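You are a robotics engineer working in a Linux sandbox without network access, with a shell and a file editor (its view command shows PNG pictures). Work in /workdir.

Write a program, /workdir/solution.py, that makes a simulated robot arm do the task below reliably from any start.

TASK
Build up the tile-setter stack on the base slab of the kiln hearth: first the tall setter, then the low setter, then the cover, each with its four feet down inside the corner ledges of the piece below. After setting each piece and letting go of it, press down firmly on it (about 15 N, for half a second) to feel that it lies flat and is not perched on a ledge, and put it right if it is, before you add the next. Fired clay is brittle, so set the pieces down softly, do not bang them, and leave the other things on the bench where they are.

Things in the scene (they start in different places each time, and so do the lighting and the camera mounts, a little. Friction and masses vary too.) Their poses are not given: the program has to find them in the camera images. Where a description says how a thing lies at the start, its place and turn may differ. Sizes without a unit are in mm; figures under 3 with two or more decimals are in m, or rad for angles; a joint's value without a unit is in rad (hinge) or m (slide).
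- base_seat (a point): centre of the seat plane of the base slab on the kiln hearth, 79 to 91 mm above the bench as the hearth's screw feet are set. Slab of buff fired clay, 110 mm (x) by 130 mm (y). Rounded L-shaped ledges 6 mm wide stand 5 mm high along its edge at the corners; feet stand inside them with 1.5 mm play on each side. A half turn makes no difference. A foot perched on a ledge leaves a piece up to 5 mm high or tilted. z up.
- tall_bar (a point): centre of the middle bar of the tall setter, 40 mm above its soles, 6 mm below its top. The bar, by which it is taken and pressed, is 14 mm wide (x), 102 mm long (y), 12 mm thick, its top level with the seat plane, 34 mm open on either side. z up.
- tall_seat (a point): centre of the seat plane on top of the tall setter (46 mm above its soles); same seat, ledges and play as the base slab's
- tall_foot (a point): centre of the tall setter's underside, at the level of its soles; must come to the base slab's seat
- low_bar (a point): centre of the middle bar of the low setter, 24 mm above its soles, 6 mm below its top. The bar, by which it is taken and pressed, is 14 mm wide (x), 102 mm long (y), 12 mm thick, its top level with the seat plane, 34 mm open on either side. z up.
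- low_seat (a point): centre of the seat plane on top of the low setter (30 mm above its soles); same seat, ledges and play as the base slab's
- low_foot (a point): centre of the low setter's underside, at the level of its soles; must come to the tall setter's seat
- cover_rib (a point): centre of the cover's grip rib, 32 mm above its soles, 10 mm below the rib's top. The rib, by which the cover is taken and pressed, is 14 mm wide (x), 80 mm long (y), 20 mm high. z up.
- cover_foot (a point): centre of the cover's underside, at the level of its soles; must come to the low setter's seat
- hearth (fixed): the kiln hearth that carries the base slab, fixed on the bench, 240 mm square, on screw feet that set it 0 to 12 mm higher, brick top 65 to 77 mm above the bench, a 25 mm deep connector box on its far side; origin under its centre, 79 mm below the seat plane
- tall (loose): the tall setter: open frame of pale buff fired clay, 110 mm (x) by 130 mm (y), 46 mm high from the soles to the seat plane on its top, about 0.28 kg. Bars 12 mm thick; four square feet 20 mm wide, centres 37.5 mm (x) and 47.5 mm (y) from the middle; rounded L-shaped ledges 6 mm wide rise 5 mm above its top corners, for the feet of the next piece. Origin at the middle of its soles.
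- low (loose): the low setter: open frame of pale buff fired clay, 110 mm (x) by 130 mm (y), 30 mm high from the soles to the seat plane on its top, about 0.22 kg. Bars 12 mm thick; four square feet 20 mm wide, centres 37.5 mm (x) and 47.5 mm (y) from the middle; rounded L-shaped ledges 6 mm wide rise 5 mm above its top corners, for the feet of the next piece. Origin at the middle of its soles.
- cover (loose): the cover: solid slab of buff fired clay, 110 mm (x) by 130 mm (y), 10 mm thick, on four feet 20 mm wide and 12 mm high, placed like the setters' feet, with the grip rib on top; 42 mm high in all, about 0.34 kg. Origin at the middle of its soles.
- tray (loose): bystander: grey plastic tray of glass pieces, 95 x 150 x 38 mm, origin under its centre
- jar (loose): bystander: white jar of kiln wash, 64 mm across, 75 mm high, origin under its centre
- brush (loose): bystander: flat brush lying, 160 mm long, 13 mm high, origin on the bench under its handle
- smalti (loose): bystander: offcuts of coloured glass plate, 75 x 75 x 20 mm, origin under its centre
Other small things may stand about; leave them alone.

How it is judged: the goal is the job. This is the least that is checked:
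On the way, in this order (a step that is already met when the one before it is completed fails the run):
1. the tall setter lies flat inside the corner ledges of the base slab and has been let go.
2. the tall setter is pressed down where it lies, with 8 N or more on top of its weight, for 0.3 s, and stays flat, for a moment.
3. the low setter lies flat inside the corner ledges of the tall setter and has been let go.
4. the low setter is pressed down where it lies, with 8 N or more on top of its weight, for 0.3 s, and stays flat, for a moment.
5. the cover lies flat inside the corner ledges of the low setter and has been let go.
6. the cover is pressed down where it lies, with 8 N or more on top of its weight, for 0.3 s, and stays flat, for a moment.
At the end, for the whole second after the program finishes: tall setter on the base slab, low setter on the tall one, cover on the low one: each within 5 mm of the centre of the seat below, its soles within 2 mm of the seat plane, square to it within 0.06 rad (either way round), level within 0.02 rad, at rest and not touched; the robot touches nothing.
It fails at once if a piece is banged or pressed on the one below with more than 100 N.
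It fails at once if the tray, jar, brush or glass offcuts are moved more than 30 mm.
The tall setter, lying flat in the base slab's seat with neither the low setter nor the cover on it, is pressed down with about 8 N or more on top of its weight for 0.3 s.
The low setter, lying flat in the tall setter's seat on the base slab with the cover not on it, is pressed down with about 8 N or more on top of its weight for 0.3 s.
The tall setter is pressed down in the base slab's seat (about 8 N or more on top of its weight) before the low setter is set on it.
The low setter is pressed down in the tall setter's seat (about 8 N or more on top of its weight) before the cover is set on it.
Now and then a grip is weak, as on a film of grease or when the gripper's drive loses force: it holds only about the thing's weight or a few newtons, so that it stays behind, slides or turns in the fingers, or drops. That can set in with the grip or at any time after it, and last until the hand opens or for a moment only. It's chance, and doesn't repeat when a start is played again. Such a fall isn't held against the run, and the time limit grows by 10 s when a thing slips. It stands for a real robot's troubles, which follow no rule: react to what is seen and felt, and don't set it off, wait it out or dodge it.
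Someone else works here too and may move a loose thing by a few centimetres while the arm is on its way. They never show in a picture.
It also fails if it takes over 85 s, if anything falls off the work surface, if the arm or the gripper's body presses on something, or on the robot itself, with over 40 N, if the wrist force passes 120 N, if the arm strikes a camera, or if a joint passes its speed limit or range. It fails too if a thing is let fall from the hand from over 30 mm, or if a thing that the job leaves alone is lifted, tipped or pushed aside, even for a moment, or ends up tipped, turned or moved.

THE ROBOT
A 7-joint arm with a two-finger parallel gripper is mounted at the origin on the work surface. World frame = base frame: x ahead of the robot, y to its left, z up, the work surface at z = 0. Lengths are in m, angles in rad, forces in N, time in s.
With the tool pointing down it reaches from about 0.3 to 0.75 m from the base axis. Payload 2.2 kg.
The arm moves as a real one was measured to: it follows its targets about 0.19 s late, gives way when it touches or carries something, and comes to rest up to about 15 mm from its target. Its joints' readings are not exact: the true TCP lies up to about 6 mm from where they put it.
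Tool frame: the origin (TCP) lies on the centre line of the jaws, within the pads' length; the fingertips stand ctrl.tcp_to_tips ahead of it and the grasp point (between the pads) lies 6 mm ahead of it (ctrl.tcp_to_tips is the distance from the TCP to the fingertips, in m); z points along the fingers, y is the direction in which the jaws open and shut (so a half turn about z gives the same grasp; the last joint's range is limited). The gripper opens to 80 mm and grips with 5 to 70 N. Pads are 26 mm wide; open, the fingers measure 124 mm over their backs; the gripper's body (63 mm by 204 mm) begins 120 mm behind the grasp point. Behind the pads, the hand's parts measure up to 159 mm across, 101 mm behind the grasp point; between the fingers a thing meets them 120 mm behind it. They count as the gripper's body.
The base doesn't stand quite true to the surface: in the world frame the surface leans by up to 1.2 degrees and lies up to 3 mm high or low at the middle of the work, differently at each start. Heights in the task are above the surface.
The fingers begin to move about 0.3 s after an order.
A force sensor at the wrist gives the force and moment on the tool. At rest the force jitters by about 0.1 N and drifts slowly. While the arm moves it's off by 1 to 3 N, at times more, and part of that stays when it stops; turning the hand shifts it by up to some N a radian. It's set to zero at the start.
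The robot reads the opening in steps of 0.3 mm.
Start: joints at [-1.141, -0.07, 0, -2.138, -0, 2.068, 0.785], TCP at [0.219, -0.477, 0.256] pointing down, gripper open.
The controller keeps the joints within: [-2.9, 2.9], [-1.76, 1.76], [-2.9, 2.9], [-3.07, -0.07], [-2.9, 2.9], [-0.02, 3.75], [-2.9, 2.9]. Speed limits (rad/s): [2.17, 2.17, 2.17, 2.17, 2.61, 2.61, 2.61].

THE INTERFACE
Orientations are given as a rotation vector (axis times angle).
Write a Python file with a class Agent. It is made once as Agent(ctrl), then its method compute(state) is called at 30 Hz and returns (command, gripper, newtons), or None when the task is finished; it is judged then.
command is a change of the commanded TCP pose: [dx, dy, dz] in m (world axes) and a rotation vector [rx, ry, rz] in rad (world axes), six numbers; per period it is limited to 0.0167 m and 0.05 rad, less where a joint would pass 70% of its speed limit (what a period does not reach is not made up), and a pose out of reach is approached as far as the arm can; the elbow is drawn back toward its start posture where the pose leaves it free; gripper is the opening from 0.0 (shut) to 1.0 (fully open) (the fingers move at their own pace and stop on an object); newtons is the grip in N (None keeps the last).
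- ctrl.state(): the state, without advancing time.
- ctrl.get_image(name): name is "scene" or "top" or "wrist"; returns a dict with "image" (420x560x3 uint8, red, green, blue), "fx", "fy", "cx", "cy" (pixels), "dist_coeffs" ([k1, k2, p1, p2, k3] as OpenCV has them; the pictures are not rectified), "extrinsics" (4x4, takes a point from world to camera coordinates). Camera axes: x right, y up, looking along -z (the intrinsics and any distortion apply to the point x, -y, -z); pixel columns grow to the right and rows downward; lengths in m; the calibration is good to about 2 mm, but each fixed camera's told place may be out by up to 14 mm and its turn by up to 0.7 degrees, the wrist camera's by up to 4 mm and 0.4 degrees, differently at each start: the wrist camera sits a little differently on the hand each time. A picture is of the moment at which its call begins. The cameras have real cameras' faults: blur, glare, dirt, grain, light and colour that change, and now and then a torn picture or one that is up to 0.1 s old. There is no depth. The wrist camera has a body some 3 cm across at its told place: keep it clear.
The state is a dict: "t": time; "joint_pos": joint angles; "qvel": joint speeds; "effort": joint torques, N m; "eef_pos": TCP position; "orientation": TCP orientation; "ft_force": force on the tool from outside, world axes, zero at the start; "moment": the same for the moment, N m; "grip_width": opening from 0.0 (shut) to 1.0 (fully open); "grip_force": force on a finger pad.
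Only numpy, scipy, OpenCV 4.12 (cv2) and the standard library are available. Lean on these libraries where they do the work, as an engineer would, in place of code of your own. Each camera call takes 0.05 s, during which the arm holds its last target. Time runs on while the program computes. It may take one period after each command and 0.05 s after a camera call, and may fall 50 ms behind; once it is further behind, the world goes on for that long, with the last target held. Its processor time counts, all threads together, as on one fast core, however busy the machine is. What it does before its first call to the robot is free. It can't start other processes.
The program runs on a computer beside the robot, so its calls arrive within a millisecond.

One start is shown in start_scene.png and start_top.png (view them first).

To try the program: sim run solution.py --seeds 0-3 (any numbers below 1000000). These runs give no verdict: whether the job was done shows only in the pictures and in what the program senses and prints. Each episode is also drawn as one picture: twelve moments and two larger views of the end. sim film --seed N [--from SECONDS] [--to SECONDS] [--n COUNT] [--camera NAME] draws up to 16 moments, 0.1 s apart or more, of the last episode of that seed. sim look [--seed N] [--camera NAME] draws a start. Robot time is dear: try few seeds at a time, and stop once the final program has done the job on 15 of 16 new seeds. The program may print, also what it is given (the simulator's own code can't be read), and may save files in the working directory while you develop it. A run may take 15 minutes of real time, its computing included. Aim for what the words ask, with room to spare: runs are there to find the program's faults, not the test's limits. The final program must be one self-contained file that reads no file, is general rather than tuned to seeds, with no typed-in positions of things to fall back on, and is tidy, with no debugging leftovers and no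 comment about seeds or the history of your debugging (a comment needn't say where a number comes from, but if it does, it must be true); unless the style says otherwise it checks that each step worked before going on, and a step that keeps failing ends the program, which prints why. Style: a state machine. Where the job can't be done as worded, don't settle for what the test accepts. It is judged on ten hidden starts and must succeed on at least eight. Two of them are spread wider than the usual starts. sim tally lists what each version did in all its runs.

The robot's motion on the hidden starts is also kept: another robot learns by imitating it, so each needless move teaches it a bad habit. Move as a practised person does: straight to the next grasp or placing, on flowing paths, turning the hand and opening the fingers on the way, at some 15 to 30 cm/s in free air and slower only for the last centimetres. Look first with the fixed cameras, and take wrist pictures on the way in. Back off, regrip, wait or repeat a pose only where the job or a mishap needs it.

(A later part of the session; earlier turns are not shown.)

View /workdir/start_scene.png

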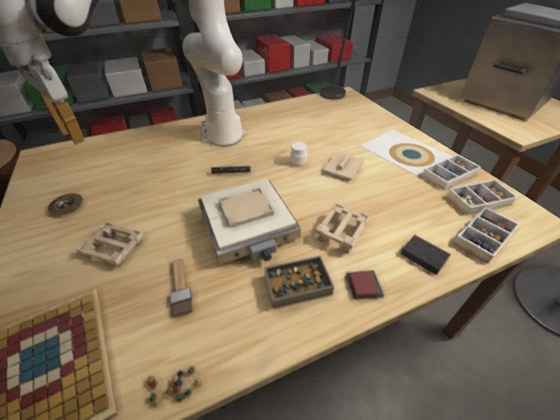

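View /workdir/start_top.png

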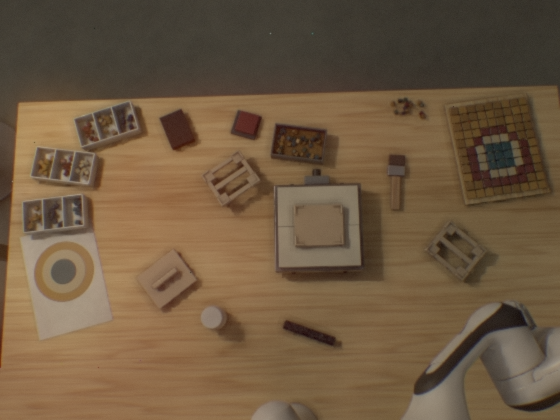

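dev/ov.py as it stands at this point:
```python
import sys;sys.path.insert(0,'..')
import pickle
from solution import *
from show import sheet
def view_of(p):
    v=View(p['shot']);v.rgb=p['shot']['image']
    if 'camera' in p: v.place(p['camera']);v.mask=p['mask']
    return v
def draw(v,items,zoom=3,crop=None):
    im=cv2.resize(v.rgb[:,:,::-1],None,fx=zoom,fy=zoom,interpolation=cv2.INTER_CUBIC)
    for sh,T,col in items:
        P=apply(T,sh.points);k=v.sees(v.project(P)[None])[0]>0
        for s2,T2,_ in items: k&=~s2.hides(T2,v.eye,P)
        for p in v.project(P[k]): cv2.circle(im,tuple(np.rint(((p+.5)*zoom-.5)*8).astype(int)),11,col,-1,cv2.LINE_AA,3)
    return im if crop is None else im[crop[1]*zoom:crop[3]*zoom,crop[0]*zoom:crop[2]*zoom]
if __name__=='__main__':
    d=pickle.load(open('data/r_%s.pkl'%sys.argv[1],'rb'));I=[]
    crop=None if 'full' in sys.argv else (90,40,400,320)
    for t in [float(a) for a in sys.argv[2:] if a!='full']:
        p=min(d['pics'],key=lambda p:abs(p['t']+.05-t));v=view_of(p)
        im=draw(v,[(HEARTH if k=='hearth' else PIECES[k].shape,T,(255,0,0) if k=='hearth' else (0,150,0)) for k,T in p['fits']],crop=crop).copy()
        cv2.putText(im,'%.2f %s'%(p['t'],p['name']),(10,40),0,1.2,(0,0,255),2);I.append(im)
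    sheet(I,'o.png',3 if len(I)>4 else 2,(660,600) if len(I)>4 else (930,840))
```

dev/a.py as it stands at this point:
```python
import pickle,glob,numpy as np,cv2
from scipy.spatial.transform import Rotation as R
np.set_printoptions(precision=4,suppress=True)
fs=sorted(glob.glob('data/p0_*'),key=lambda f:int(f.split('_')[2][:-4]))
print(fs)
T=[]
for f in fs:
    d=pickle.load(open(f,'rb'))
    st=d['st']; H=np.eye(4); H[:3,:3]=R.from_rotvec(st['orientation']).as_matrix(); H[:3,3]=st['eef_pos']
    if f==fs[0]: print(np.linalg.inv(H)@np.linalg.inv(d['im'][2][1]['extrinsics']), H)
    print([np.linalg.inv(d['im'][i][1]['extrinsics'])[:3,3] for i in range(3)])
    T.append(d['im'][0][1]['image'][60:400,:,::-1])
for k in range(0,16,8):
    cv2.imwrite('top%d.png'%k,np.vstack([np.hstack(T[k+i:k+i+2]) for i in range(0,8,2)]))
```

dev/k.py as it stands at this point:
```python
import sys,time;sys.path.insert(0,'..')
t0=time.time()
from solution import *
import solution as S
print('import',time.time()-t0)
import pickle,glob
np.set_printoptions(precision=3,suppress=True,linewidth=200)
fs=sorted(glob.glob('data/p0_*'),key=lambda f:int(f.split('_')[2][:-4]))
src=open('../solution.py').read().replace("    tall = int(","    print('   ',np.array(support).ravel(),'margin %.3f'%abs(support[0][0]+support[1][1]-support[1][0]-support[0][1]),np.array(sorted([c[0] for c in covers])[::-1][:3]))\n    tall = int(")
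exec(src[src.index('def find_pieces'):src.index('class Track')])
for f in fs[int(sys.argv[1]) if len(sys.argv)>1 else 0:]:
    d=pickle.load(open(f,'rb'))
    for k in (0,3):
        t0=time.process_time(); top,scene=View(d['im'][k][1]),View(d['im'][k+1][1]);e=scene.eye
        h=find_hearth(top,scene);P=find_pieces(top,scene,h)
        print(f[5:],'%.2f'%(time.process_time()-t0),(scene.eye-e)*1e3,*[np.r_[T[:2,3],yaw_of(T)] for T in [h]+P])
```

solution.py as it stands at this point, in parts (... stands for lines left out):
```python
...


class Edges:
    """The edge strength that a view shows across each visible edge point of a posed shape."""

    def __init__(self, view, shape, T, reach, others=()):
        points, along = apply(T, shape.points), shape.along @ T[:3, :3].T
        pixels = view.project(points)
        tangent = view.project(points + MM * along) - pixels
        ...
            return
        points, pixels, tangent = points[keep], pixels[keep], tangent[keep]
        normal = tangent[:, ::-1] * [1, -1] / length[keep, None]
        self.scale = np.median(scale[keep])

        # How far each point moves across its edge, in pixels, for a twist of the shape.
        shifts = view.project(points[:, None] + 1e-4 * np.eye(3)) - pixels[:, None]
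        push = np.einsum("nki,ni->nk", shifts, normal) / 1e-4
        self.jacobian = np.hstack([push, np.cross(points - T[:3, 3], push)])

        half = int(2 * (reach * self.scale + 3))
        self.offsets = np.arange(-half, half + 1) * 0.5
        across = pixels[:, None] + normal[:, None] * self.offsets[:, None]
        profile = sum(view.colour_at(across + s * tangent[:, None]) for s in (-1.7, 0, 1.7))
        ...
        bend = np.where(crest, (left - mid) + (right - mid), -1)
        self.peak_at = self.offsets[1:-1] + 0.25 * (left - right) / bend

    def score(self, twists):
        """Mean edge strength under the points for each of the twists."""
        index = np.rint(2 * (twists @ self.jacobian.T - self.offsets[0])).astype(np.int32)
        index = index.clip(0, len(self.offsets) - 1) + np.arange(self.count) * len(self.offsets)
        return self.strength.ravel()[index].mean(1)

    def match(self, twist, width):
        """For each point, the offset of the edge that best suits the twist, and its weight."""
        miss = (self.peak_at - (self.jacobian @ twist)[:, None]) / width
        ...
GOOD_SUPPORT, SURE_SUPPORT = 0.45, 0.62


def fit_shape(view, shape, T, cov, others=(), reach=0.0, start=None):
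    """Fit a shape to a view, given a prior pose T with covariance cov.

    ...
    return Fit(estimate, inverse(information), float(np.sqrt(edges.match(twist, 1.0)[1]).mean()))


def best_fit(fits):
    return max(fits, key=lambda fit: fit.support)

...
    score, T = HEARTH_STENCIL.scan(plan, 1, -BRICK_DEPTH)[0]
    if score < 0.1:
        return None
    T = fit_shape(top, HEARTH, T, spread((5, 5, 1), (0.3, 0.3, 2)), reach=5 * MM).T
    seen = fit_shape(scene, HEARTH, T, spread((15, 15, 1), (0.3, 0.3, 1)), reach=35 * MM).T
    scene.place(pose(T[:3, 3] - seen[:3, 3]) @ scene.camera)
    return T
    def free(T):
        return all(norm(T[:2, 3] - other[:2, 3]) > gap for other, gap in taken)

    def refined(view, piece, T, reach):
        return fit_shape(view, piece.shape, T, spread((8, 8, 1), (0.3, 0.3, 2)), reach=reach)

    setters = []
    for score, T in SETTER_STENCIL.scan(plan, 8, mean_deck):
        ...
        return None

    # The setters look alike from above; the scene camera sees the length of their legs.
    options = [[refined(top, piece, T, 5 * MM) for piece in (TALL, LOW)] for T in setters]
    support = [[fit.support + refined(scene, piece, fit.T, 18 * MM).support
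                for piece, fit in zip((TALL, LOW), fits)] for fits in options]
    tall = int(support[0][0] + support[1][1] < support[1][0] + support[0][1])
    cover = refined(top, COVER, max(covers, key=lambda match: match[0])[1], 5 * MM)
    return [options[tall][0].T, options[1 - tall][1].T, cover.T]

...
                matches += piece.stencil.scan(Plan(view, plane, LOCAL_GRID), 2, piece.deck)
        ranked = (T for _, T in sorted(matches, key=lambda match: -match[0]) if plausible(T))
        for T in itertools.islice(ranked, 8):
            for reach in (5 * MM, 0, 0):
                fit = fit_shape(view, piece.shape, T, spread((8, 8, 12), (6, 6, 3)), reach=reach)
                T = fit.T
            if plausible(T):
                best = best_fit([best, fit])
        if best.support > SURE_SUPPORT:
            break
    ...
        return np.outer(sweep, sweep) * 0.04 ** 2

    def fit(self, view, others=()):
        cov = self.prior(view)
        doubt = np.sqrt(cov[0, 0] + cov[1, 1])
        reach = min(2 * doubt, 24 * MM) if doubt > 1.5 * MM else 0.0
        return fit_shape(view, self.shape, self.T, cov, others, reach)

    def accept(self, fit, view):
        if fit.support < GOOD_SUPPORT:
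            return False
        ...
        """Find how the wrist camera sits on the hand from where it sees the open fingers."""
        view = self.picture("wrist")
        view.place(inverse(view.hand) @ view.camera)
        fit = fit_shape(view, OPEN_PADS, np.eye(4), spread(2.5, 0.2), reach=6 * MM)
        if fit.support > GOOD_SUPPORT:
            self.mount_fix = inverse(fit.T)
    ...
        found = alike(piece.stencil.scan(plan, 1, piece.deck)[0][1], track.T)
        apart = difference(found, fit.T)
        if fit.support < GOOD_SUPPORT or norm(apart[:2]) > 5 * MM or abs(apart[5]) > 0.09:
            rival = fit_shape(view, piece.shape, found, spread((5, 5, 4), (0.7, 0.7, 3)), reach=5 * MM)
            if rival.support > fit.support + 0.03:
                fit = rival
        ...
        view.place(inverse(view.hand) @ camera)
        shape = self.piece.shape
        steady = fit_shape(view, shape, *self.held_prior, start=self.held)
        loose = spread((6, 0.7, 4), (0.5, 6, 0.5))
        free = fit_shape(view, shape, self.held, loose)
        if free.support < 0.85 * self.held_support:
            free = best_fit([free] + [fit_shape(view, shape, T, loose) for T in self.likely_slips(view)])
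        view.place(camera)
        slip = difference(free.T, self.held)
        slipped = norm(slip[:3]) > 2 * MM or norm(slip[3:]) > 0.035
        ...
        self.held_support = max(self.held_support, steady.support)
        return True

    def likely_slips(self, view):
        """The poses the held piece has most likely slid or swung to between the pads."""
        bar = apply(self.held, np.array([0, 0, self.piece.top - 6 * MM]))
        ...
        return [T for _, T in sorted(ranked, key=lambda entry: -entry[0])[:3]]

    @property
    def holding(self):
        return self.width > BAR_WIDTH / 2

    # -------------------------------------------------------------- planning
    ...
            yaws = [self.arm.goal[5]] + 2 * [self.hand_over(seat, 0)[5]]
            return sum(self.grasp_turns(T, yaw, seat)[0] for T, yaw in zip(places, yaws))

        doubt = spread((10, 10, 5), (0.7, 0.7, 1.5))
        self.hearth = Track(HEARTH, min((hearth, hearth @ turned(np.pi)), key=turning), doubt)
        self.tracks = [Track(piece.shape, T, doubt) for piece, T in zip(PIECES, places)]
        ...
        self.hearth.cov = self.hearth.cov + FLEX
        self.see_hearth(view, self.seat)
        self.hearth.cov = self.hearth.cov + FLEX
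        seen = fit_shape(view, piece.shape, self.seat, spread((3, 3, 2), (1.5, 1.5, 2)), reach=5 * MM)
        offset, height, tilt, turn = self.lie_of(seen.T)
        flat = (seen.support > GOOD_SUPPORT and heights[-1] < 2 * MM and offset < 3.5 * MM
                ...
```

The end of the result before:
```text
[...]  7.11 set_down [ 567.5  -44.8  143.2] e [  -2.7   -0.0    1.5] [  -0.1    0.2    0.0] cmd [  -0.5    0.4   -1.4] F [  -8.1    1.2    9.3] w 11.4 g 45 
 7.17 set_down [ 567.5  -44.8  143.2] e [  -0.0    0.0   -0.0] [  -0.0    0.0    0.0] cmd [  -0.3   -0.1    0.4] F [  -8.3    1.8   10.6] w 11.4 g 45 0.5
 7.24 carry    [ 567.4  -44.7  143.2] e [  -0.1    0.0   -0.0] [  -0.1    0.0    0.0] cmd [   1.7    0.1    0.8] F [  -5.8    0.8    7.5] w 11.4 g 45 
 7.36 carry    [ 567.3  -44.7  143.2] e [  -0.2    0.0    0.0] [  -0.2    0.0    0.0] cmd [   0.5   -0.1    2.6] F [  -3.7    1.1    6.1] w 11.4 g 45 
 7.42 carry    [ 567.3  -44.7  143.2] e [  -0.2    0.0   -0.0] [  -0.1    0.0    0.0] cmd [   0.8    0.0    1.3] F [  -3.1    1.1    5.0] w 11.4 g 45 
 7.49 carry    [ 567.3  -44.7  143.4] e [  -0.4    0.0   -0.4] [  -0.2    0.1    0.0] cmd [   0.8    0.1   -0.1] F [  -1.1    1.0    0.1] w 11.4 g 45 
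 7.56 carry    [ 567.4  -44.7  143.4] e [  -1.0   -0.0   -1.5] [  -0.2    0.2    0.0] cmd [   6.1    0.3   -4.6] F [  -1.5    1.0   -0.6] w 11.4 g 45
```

```bash
cd /workdir/dev; python3 ov.py 37168 4.53 6.02 7.05 9.82 && cp o.png o1.png; python3 ov.py 67677 5.66 5.91 6.16 6.91 full
```

View /workdir/dev/o1.png

View /workdir/dev/o.png

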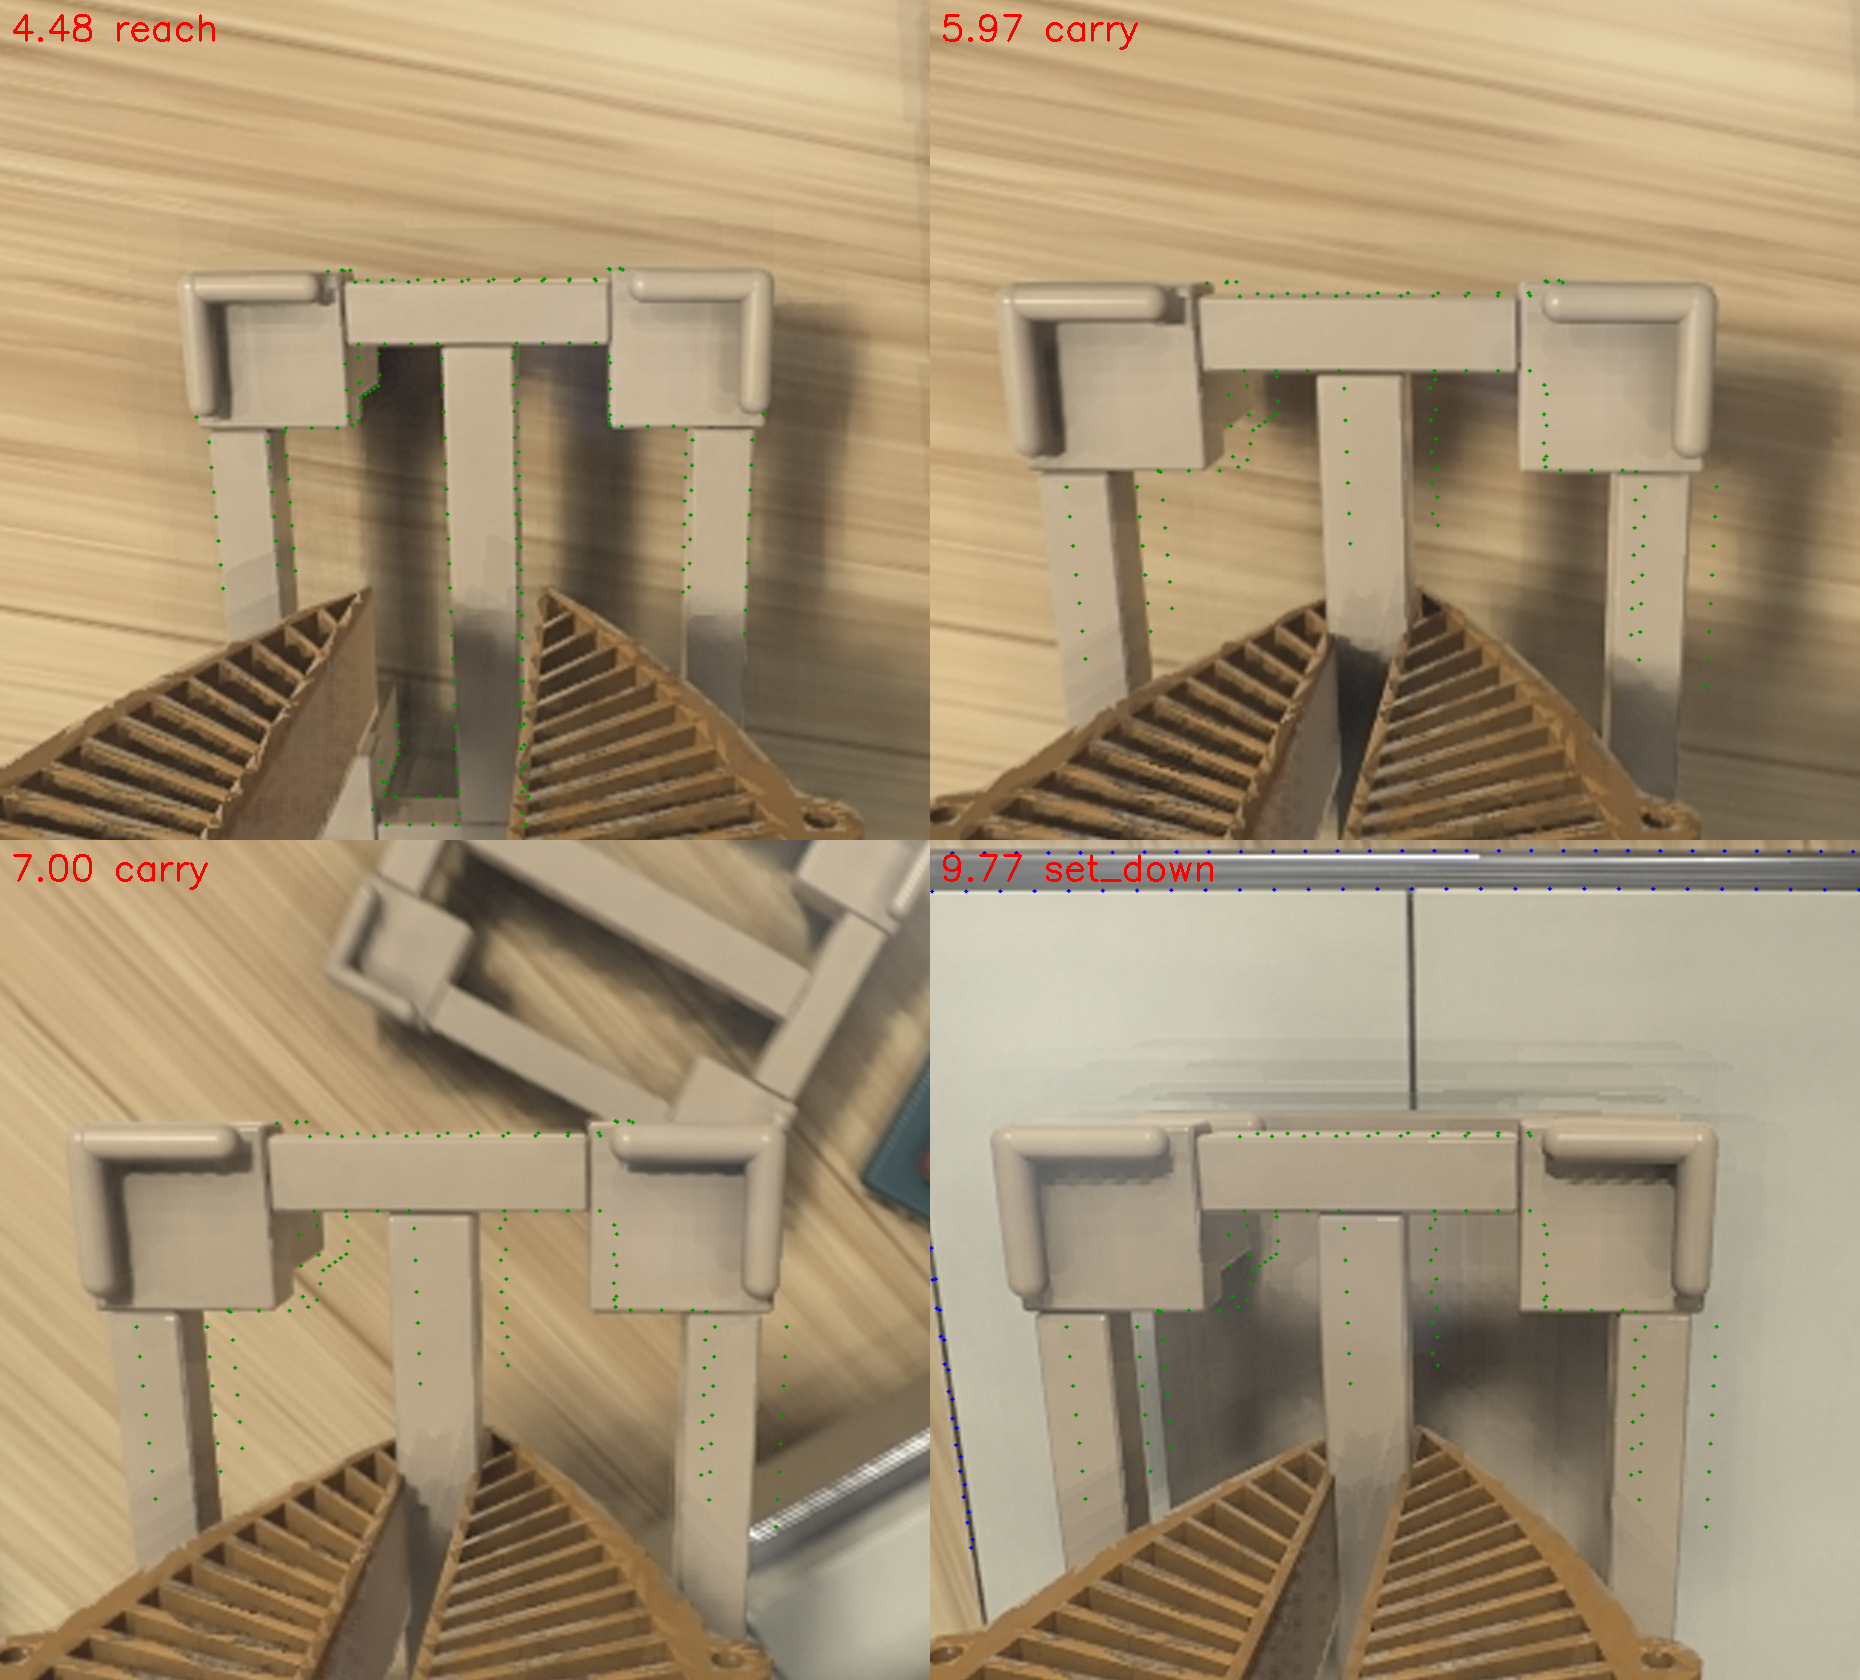

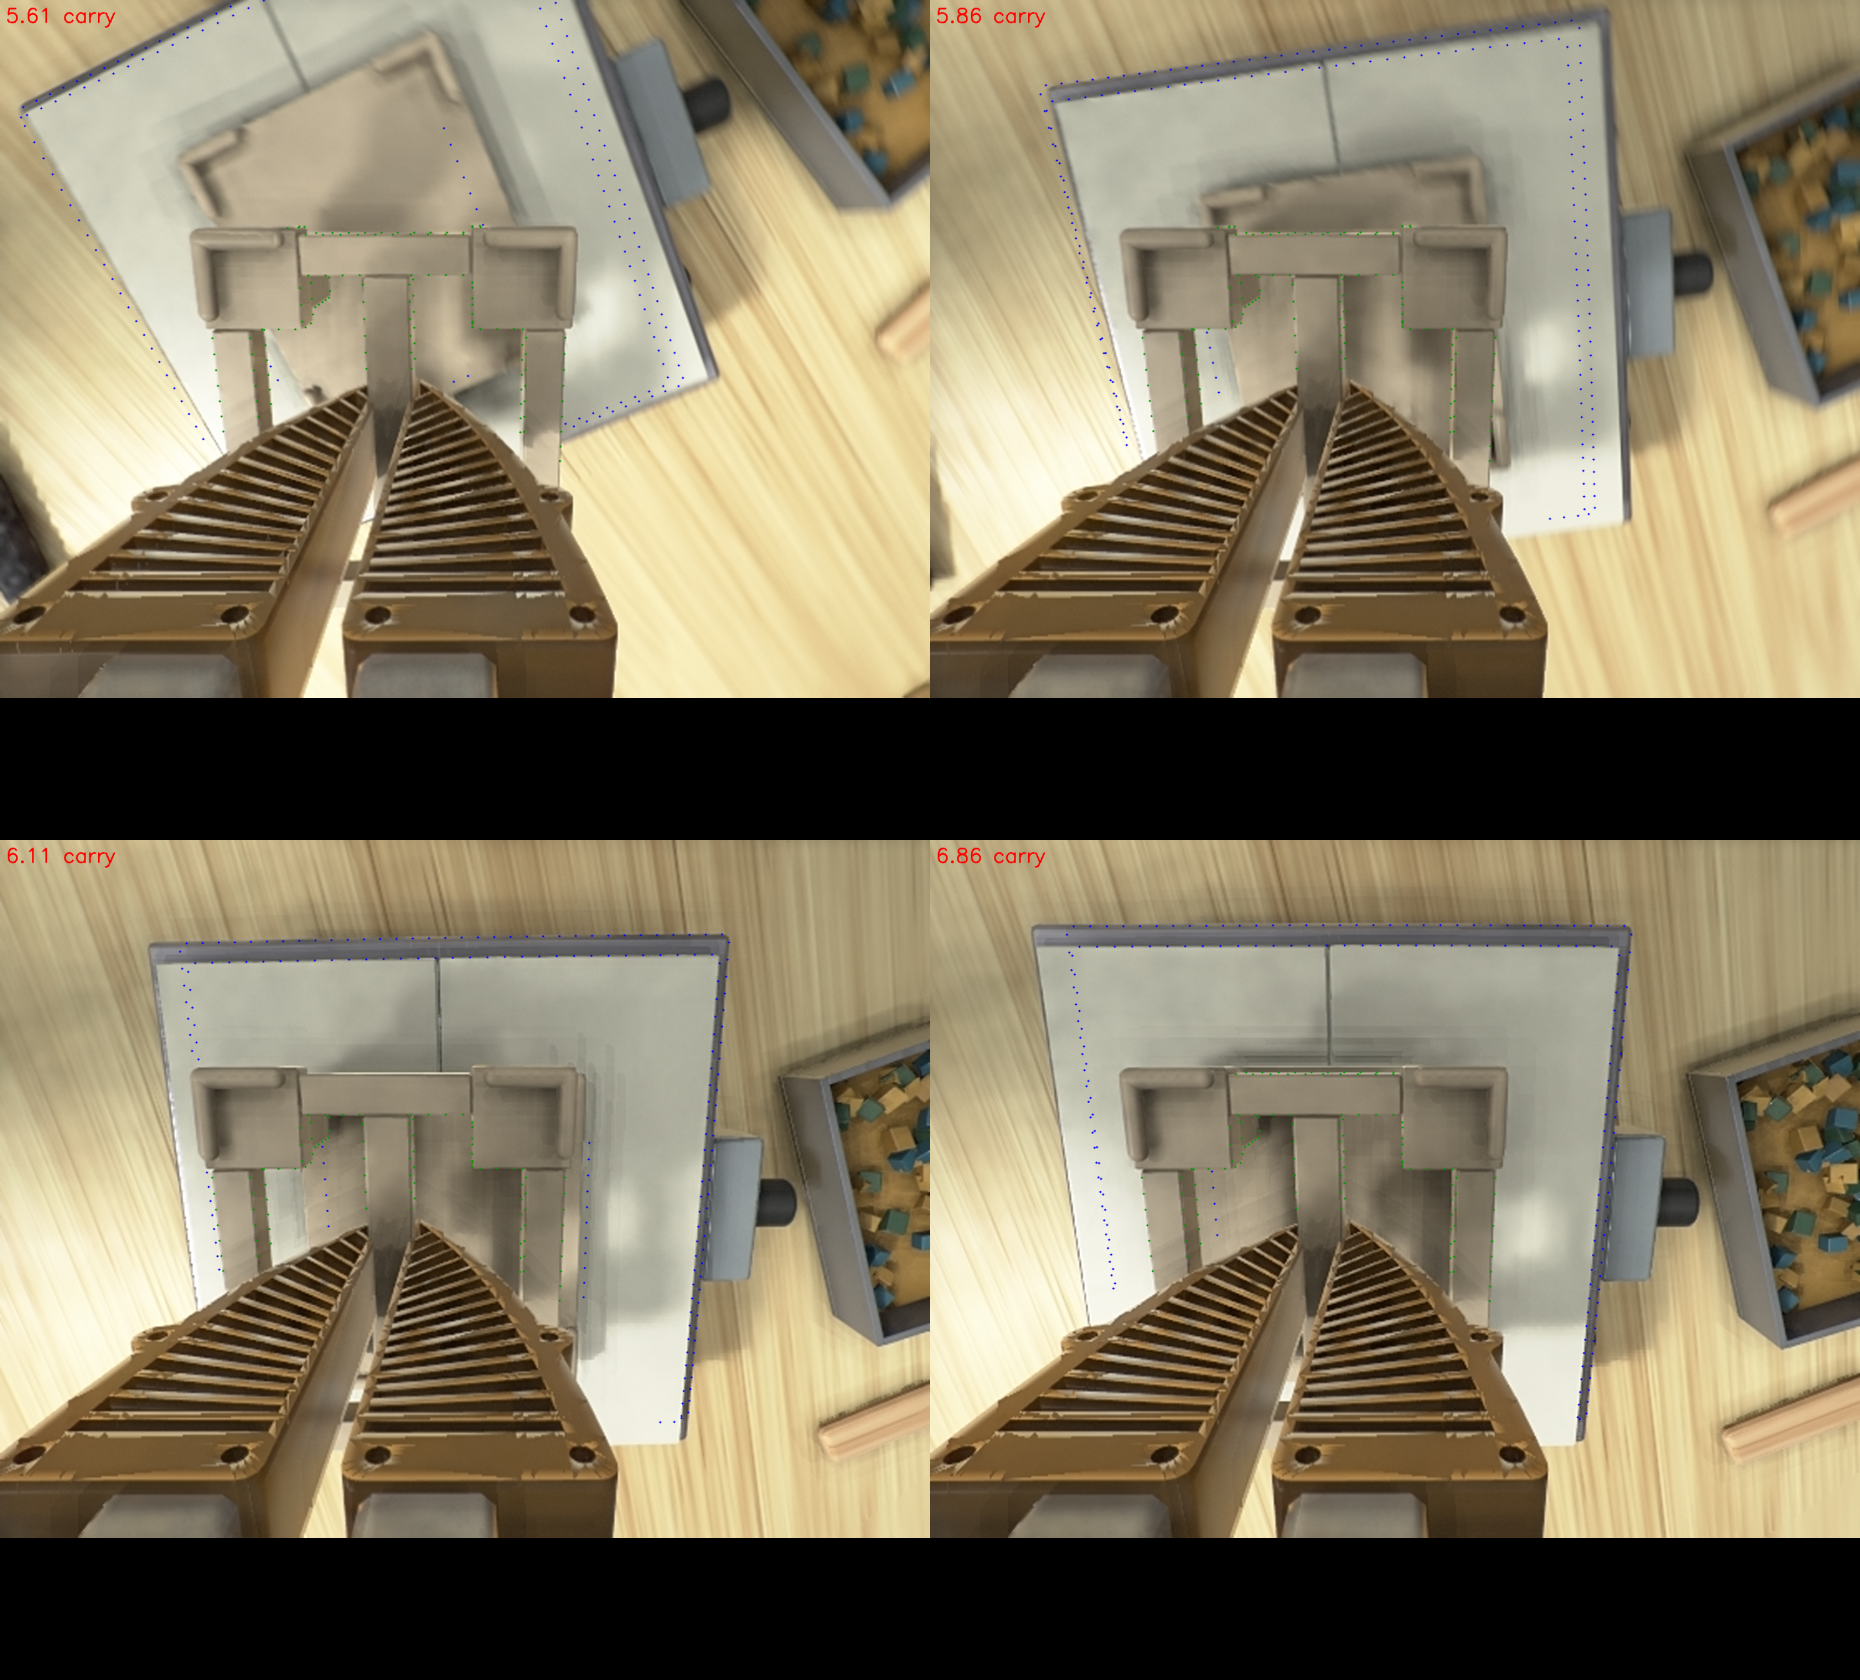

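```bash
cd /workdir; cat > dev/ed.py <<'E'
s=open('/workdir/solution.py').read()
def rep(a,b,n=1):
    global s
    assert s.count(a)==n,(a,s.count(a)); s=s.replace(a,b)
def between(a,b,new):
    global s
    i=s.index(a);j=s.index(b,i) if b else len(s); s=s[:i]+new+s[j:]
def save(): open('/workdir/solution.py','w').write(s)
E
python3 - <<'E'
exec(open('/workdir/dev/ed.py').read())
rep('''    def __init__(self, view, shape, T, reach, others=()):
''','''    def __init__(self, view, shape, T, others=(), cov=None):
''')
rep('''"""The edge strength that a view shows across each visible edge point of a posed shape."""''','''"""The edge strength that a view shows across each visible edge point of a posed shape.

    It is sampled as far to either side as a pose with covariance cov can move the point.
    """''')
rep("        self.scale = np.median(scale[keep])\n","")
rep("        half = int(2 * (reach * self.scale + 3))\n","""        doubt = 0 if cov is None else np.sqrt((self.jacobian @ cov * self.jacobian).sum(1).max())
        half = int(2 * min(6 + 2.6 * doubt, 70))
""")
between("    def score(self, twists)","    def match(",'''    def candidates(self, cov, count):
        """The most promising distinct twists on a grid that spans the covariance."""
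        root = np.linalg.cholesky(cov)
        _, pixels, axes = np.linalg.svd(self.jacobian @ root / np.sqrt(self.count), full_matrices=False)
        step = 1.2
        while np.prod(2 * (2.7 * pixels // step) + 1) > 12000:
            step *= 1.1
        ticks = [np.arange(-(n := 2.7 * size // step), n + 1) * step for size in pixels]
        grid = np.stack(np.meshgrid(*ticks), -1).reshape(-1, 6)
        unlikely = norm(grid / pixels, axis=1)
        grid, unlikely = grid[unlikely < 3], unlikely[unlikely < 3]
        twists = grid / pixels @ axes @ root.T

        index = np.rint(2 * (twists @ self.jacobian.T - self.offsets[0])).astype(np.int32)
        index = index.clip(0, len(self.offsets) - 1) + np.arange(self.count) * len(self.offsets)
        widened = cv2.dilate(self.strength, np.ones((1, 2 * int(step) - 1)))
        scores = widened.ravel()[index].mean(1) - 0.004 * unlikely ** 2
        chosen = []
        while len(chosen) < count and scores.max() > 0:
            chosen.append(twists[scores.argmax()])
            scores[norm(grid - grid[scores.argmax()], axis=1) < 1.8 * step] = 0
        return chosen

    def solve(self, twist, widths, prior, back):
        """Robust least squares from a first twist; the prior pulls toward the twist `back`."""
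        for width in widths:
            offset, weight = self.match(twist, width)
            weighted = self.jacobian.T * weight / PIXEL_NOISE ** 2
            information = prior + weighted @ self.jacobian
            twist = np.linalg.solve(information, weighted @ offset + prior @ back)
        return float(np.sqrt(self.match(twist, 1.0)[1]).mean()), twist, information

''')
between("def fit_shape(","def best_fit",'''def fit_shape(view, shape, T, cov, others=(), start=None):
    """Fit a shape to a view, given a prior pose T with covariance cov and what may hide it.

    The prior's whole range is searched, unless there is a pose to `start` from.
    The support, from 0 to 1, says how well the picture bears the result out.
    """
    prior, estimate = inverse(cov), T if start is None else start
    for wide, widths in ((start is None, (2.5, 2.0, 1.5, 1.2)), (False, (1.5, 1.0, 1.0, 1.0))):
        edges = Edges(view, shape, estimate, others, cov if wide else None)
        if not edges.usable:
            return Fit(T, cov, 0.0)
        back = difference(T, estimate)
        twists = [np.zeros(6)] + (edges.candidates(cov, 4) if wide else [])
        support, twist, information = max(
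            (edges.solve(twist, widths, prior, back) for twist in twists),
            key=lambda result: result[0] - 0.004 * result[1] @ prior @ result[1])
        estimate = moved(estimate, twist)
    return Fit(estimate, inverse(information), support)


''')
rep("spread((5, 5, 1), (0.3, 0.3, 2)), reach=5 * MM).T","spread((3, 3, 1), (0.3, 0.3, 1.5))).T")
rep("spread((15, 15, 1), (0.3, 0.3, 1)), reach=35 * MM).T","spread((18, 18, 1), (0.3, 0.3, 1))).T")
rep('''    def refined(view, piece, T, reach):
        return fit_shape(view, piece.shape, T, spread((8, 8, 1), (0.3, 0.3, 2)), reach=reach)
''','''    def refined(view, piece, T, doubt):
        return fit_shape(view, piece.shape, T, spread((doubt, doubt, 1), (0.3, 0.3, 2)))
''')
rep("refined(top, piece, T, 5 * MM)","refined(top, piece, T, 4)");rep("fit.T, 18 * MM)","fit.T, 9)");rep("match[0])[1], 5 * MM)","match[0])[1], 4)")
rep('''            for reach in (5 * MM, 0, 0):
                fit = fit_shape(view, piece.shape, T, spread((8, 8, 12), (6, 6, 3)), reach=reach)
                T = fit.T
            if plausible(T):
''','''            fit = fit_shape(view, piece.shape, T, spread((4, 4, 10), (5, 5, 2.5)))
            fit = fit_shape(view, piece.shape, fit.T, spread((4, 4, 8), (4, 4, 2)))
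            if plausible(fit.T):
''')
between("        cov = self.prior(view)\n        doubt","    def accept",'''        return fit_shape(view, self.shape, self.T, self.prior(view), others)

''')
rep("spread(2.5, 0.2), reach=6 * MM)","spread(2.5, 0.2))")
rep("spread((5, 5, 4), (0.7, 0.7, 3)), reach=5 * MM)","spread((3, 3, 6), (0.7, 0.7, 2.5)))")
rep("spread((3, 3, 2), (1.5, 1.5, 2)), reach=5 * MM)","spread((2, 2, 2), (1.5, 1.5, 1.5)))")
rep("doubt = spread((10, 10, 5), (0.7, 0.7, 1.5))","doubt = spread((11, 11, 8), (0.6, 0.6, 1.2))")
between("        loose = spread((6, 0.7, 4)","        view.place(camera)",'''        free = fit_shape(view, shape, self.held, self.play(1.0), start=self.held)
        if free.support < 0.85 * self.held_support:
            bar = pose(apply(self.held, self.bar_centre))
            swung = [bar @ pose(rotvec=(0, swing, 0)) @ inverse(bar) @ self.held
                     for swing in np.radians([-28, -14, 0, 14, 28])]
            free = best_fit([free] + [fit_shape(view, shape, T, self.play(2.0)) for T in swung])
''')
between("    def likely_slips","    @property\n    def holding",'''    @property
    def bar_centre(self):
        return np.array([0, 0, self.piece.top - 6 * MM])

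    def play(self, sideways):
        """Covariance of the held piece's pose if it has slid, and swung about its bar."""
        lever = np.eye(6)
        lever[:3, 3:] = np.cross(np.eye(3), -self.held[:3, :3] @ self.bar_centre).T
        return lever @ spread((3, sideways, 4), (0.5, 4.5, 0.5)) @ lever.T

''')
save()
E
cat > dev/m.py <<'E'
import sys,time;sys.path.insert(0,'..')
from solution import *
import pickle,glob
np.set_printoptions(precision=2,suppress=True,linewidth=200)
L=[(lambda d:(d['st'],d['im'][2][1]))(pickle.load(open(f,'rb'))) for f in sorted(glob.glob('data/p0_*'),key=lambda f:int(f.split('_')[2][:-4]))]
L+=[(lambda p:(p['st'],p['shot']))(pickle.load(open(f,'rb'))['pics'][0]) for f in sorted(glob.glob('data/r_*.pkl'))]
for st,shot in L:
    v=View(shot);v.place(inverse(pose(st['eef_pos'],st['orientation']))@v.camera);t0=time.process_time()
    f=fit_shape(v,OPEN_PADS,np.eye(4),spread(2.5,.2));print(f.T[:3,3]*1e3,'%.2f'%f.support,np.sqrt(np.diag(f.cov))[:3]*1e3,'%.3f'%(time.process_time()-t0))
E
cd dev; export OMP_NUM_THREADS=1 OPENBLAS_NUM_THREADS=1; python3 m.py; python3 k.py | grep margin
```

```text
[-2.59  1.72 -0.77] 0.78 [0.26 0.14 0.82] 0.009
[-1.26 -1.96 -0.5 ] 0.82 [0.26 0.13 0.76] 0.008
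[-3.32  1.58  0.69] 0.75 [0.26 0.14 0.89] 0.008
[-0.4   1.28 -2.37] 0.76 [0.25 0.15 0.86] 0.008
[0.65 0.82 3.15] 0.84 [0.25 0.12 0.81] 0.007
[3.39 1.88 1.78] 0.82 [0.25 0.13 0.79] 0.008
[ 0.01  1.85 -2.49] 0.87 [0.24 0.12 0.77] 0.008
[-1.18 -0.06 -0.68] 0.78 [0.27 0.13 0.77] 0.008
[-0.68 -0.73 -0.  ] 0.79 [0.26 0.13 0.84] 0.007
[-0.25  2.66 -0.96] 0.80 [0.26 0.13 0.78] 0.007
[-1.86 -1.73  1.55] 0.76 [0.28 0.14 0.8 ] 0.008
[-3.08  1.96  2.31] 0.83 [0.25 0.12 0.86] 0.007
[ 0.53  0.39 -2.27] 0.83 [0.25 0.12 0.75] 0.007
[-0.5   3.05 -1.44] 0.81 [0.24 0.13 0.81] 0.007
[-2.25  1.81 -1.03] 0.70 [0.28 0.17 0.91] 0.007
[ 4.7   1.09 -2.83] 0.68 [0.24 0.15 1.19] 0.007
[-1.25 -1.96 -0.49] 0.82 [0.26 0.13 0.76] 0.007
[-3.32  1.58  0.7 ] 0.75 [0.26 0.14 0.89] 0.007
[-3.58  1.86 -0.77] 0.80 [0.26 0.13 0.81] 0.008
[0.67 0.82 3.16] 0.84 [0.25 0.12 0.81] 0.007
[-0.4   1.28 -2.38] 0.76 [0.25 0.15 0.86] 0.007
    [1.313 1.39  1.206 1.188] margin 0.095 [0.246 0.102 0.073]
    [1.31  1.383 1.236 1.199] margin 0.110 [0.248 0.105 0.1  ]
    [1.221 1.351 1.354 1.354] margin 0.130 [ 0.206  0.074 -0.018]
    [1.227 1.349 1.351 1.356] margin 0.116 [ 0.205  0.075 -0.02 ]
    [1.268 1.342 1.326 1.189] margin 0.210 [0.244 0.122 0.05 ]
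    [1.26  1.336 1.32  1.19 ] margin 0.206 [ 0.256  0.133 -0.013]
    [1.355 1.306 1.21  1.323] margin 0.162 [ 0.186  0.065 -0.003]
    [1.347 1.376 1.213 1.323] margin 0.082 [0.193 0.074 0.005]
    [1.217 1.305 1.378 1.234] margin 0.232 [ 0.135  0.002 -0.023]
    [1.218 1.303 1.381 1.245] margin 0.221 [ 0.135  0.004 -0.021]
    [1.192 1.325 1.329 1.207] margin 0.255 [0.202 0.041 0.012]
    [1.175 1.303 1.339 1.221] margin 0.246 [0.204 0.056 0.036]
    [1.324 1.437 1.316 1.155] margin 0.275 [0.202 0.033 0.004]
    [1.326 1.435 1.323 1.154] margin 0.278 [0.211 0.029 0.024]
    [1.286 1.335 1.293 1.082] margin 0.259 [ 0.213  0.041 -0.011]
    [1.285 1.338 1.292 1.08 ] margin 0.264 [ 0.206  0.039 -0.01 ]
    [1.154 1.328 1.319 1.331] margin 0.162 [ 0.187  0.016 -0.001]
    [1.204 1.33  1.315 1.328] margin 0.112 [ 0.184 -0.    -0.006]
    [1.23  1.384 1.324 1.264] margin 0.215 [ 0.187  0.101 -0.041]
    [1.23  1.383 1.328 1.263] margin 0.218 [ 0.174 -0.071 -0.085]
    [1.07  1.269 1.406 1.279] margin 0.326 [ 0.194  0.01  -0.061]
    [1.083 1.276 1.401 1.278] margin 0.316 [ 0.193  0.004 -0.049]
    [1.298 1.278 1.262 1.39 ] margin 0.148 [0.202 0.058 0.035]
    [1.305 1.28  1.256 1.382] margin 0.151 [0.217 0.077 0.053]
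    [1.125 1.216 1.295 1.15 ] margin 0.236 [ 0.191 -0.01  -0.022]
    [1.13  1.209 1.3   1.151] margin 0.228 [ 0.195 -0.009 -0.017]
    [1.339 1.328 1.278 1.39 ] margin 0.123 [0.207 0.041 0.013]
    [1.341 1.335 1.265 1.394] margin 0.135 [0.208 0.053 0.02 ]
    [1.366 1.387 1.216 1.321] margin 0.085 [ 0.189 -0.025 -0.044]
    [1.35  1.303 1.263 1.347] margin 0.130 [ 0.188 -0.019 -0.029]
    [1.167 1.329 1.316 1.196] margin 0.282 [0.229 0.066 0.005]
    [1.173 1.329 1.308 1.17 ] margin 0.295 [ 0.229  0.063 -0.009]
```

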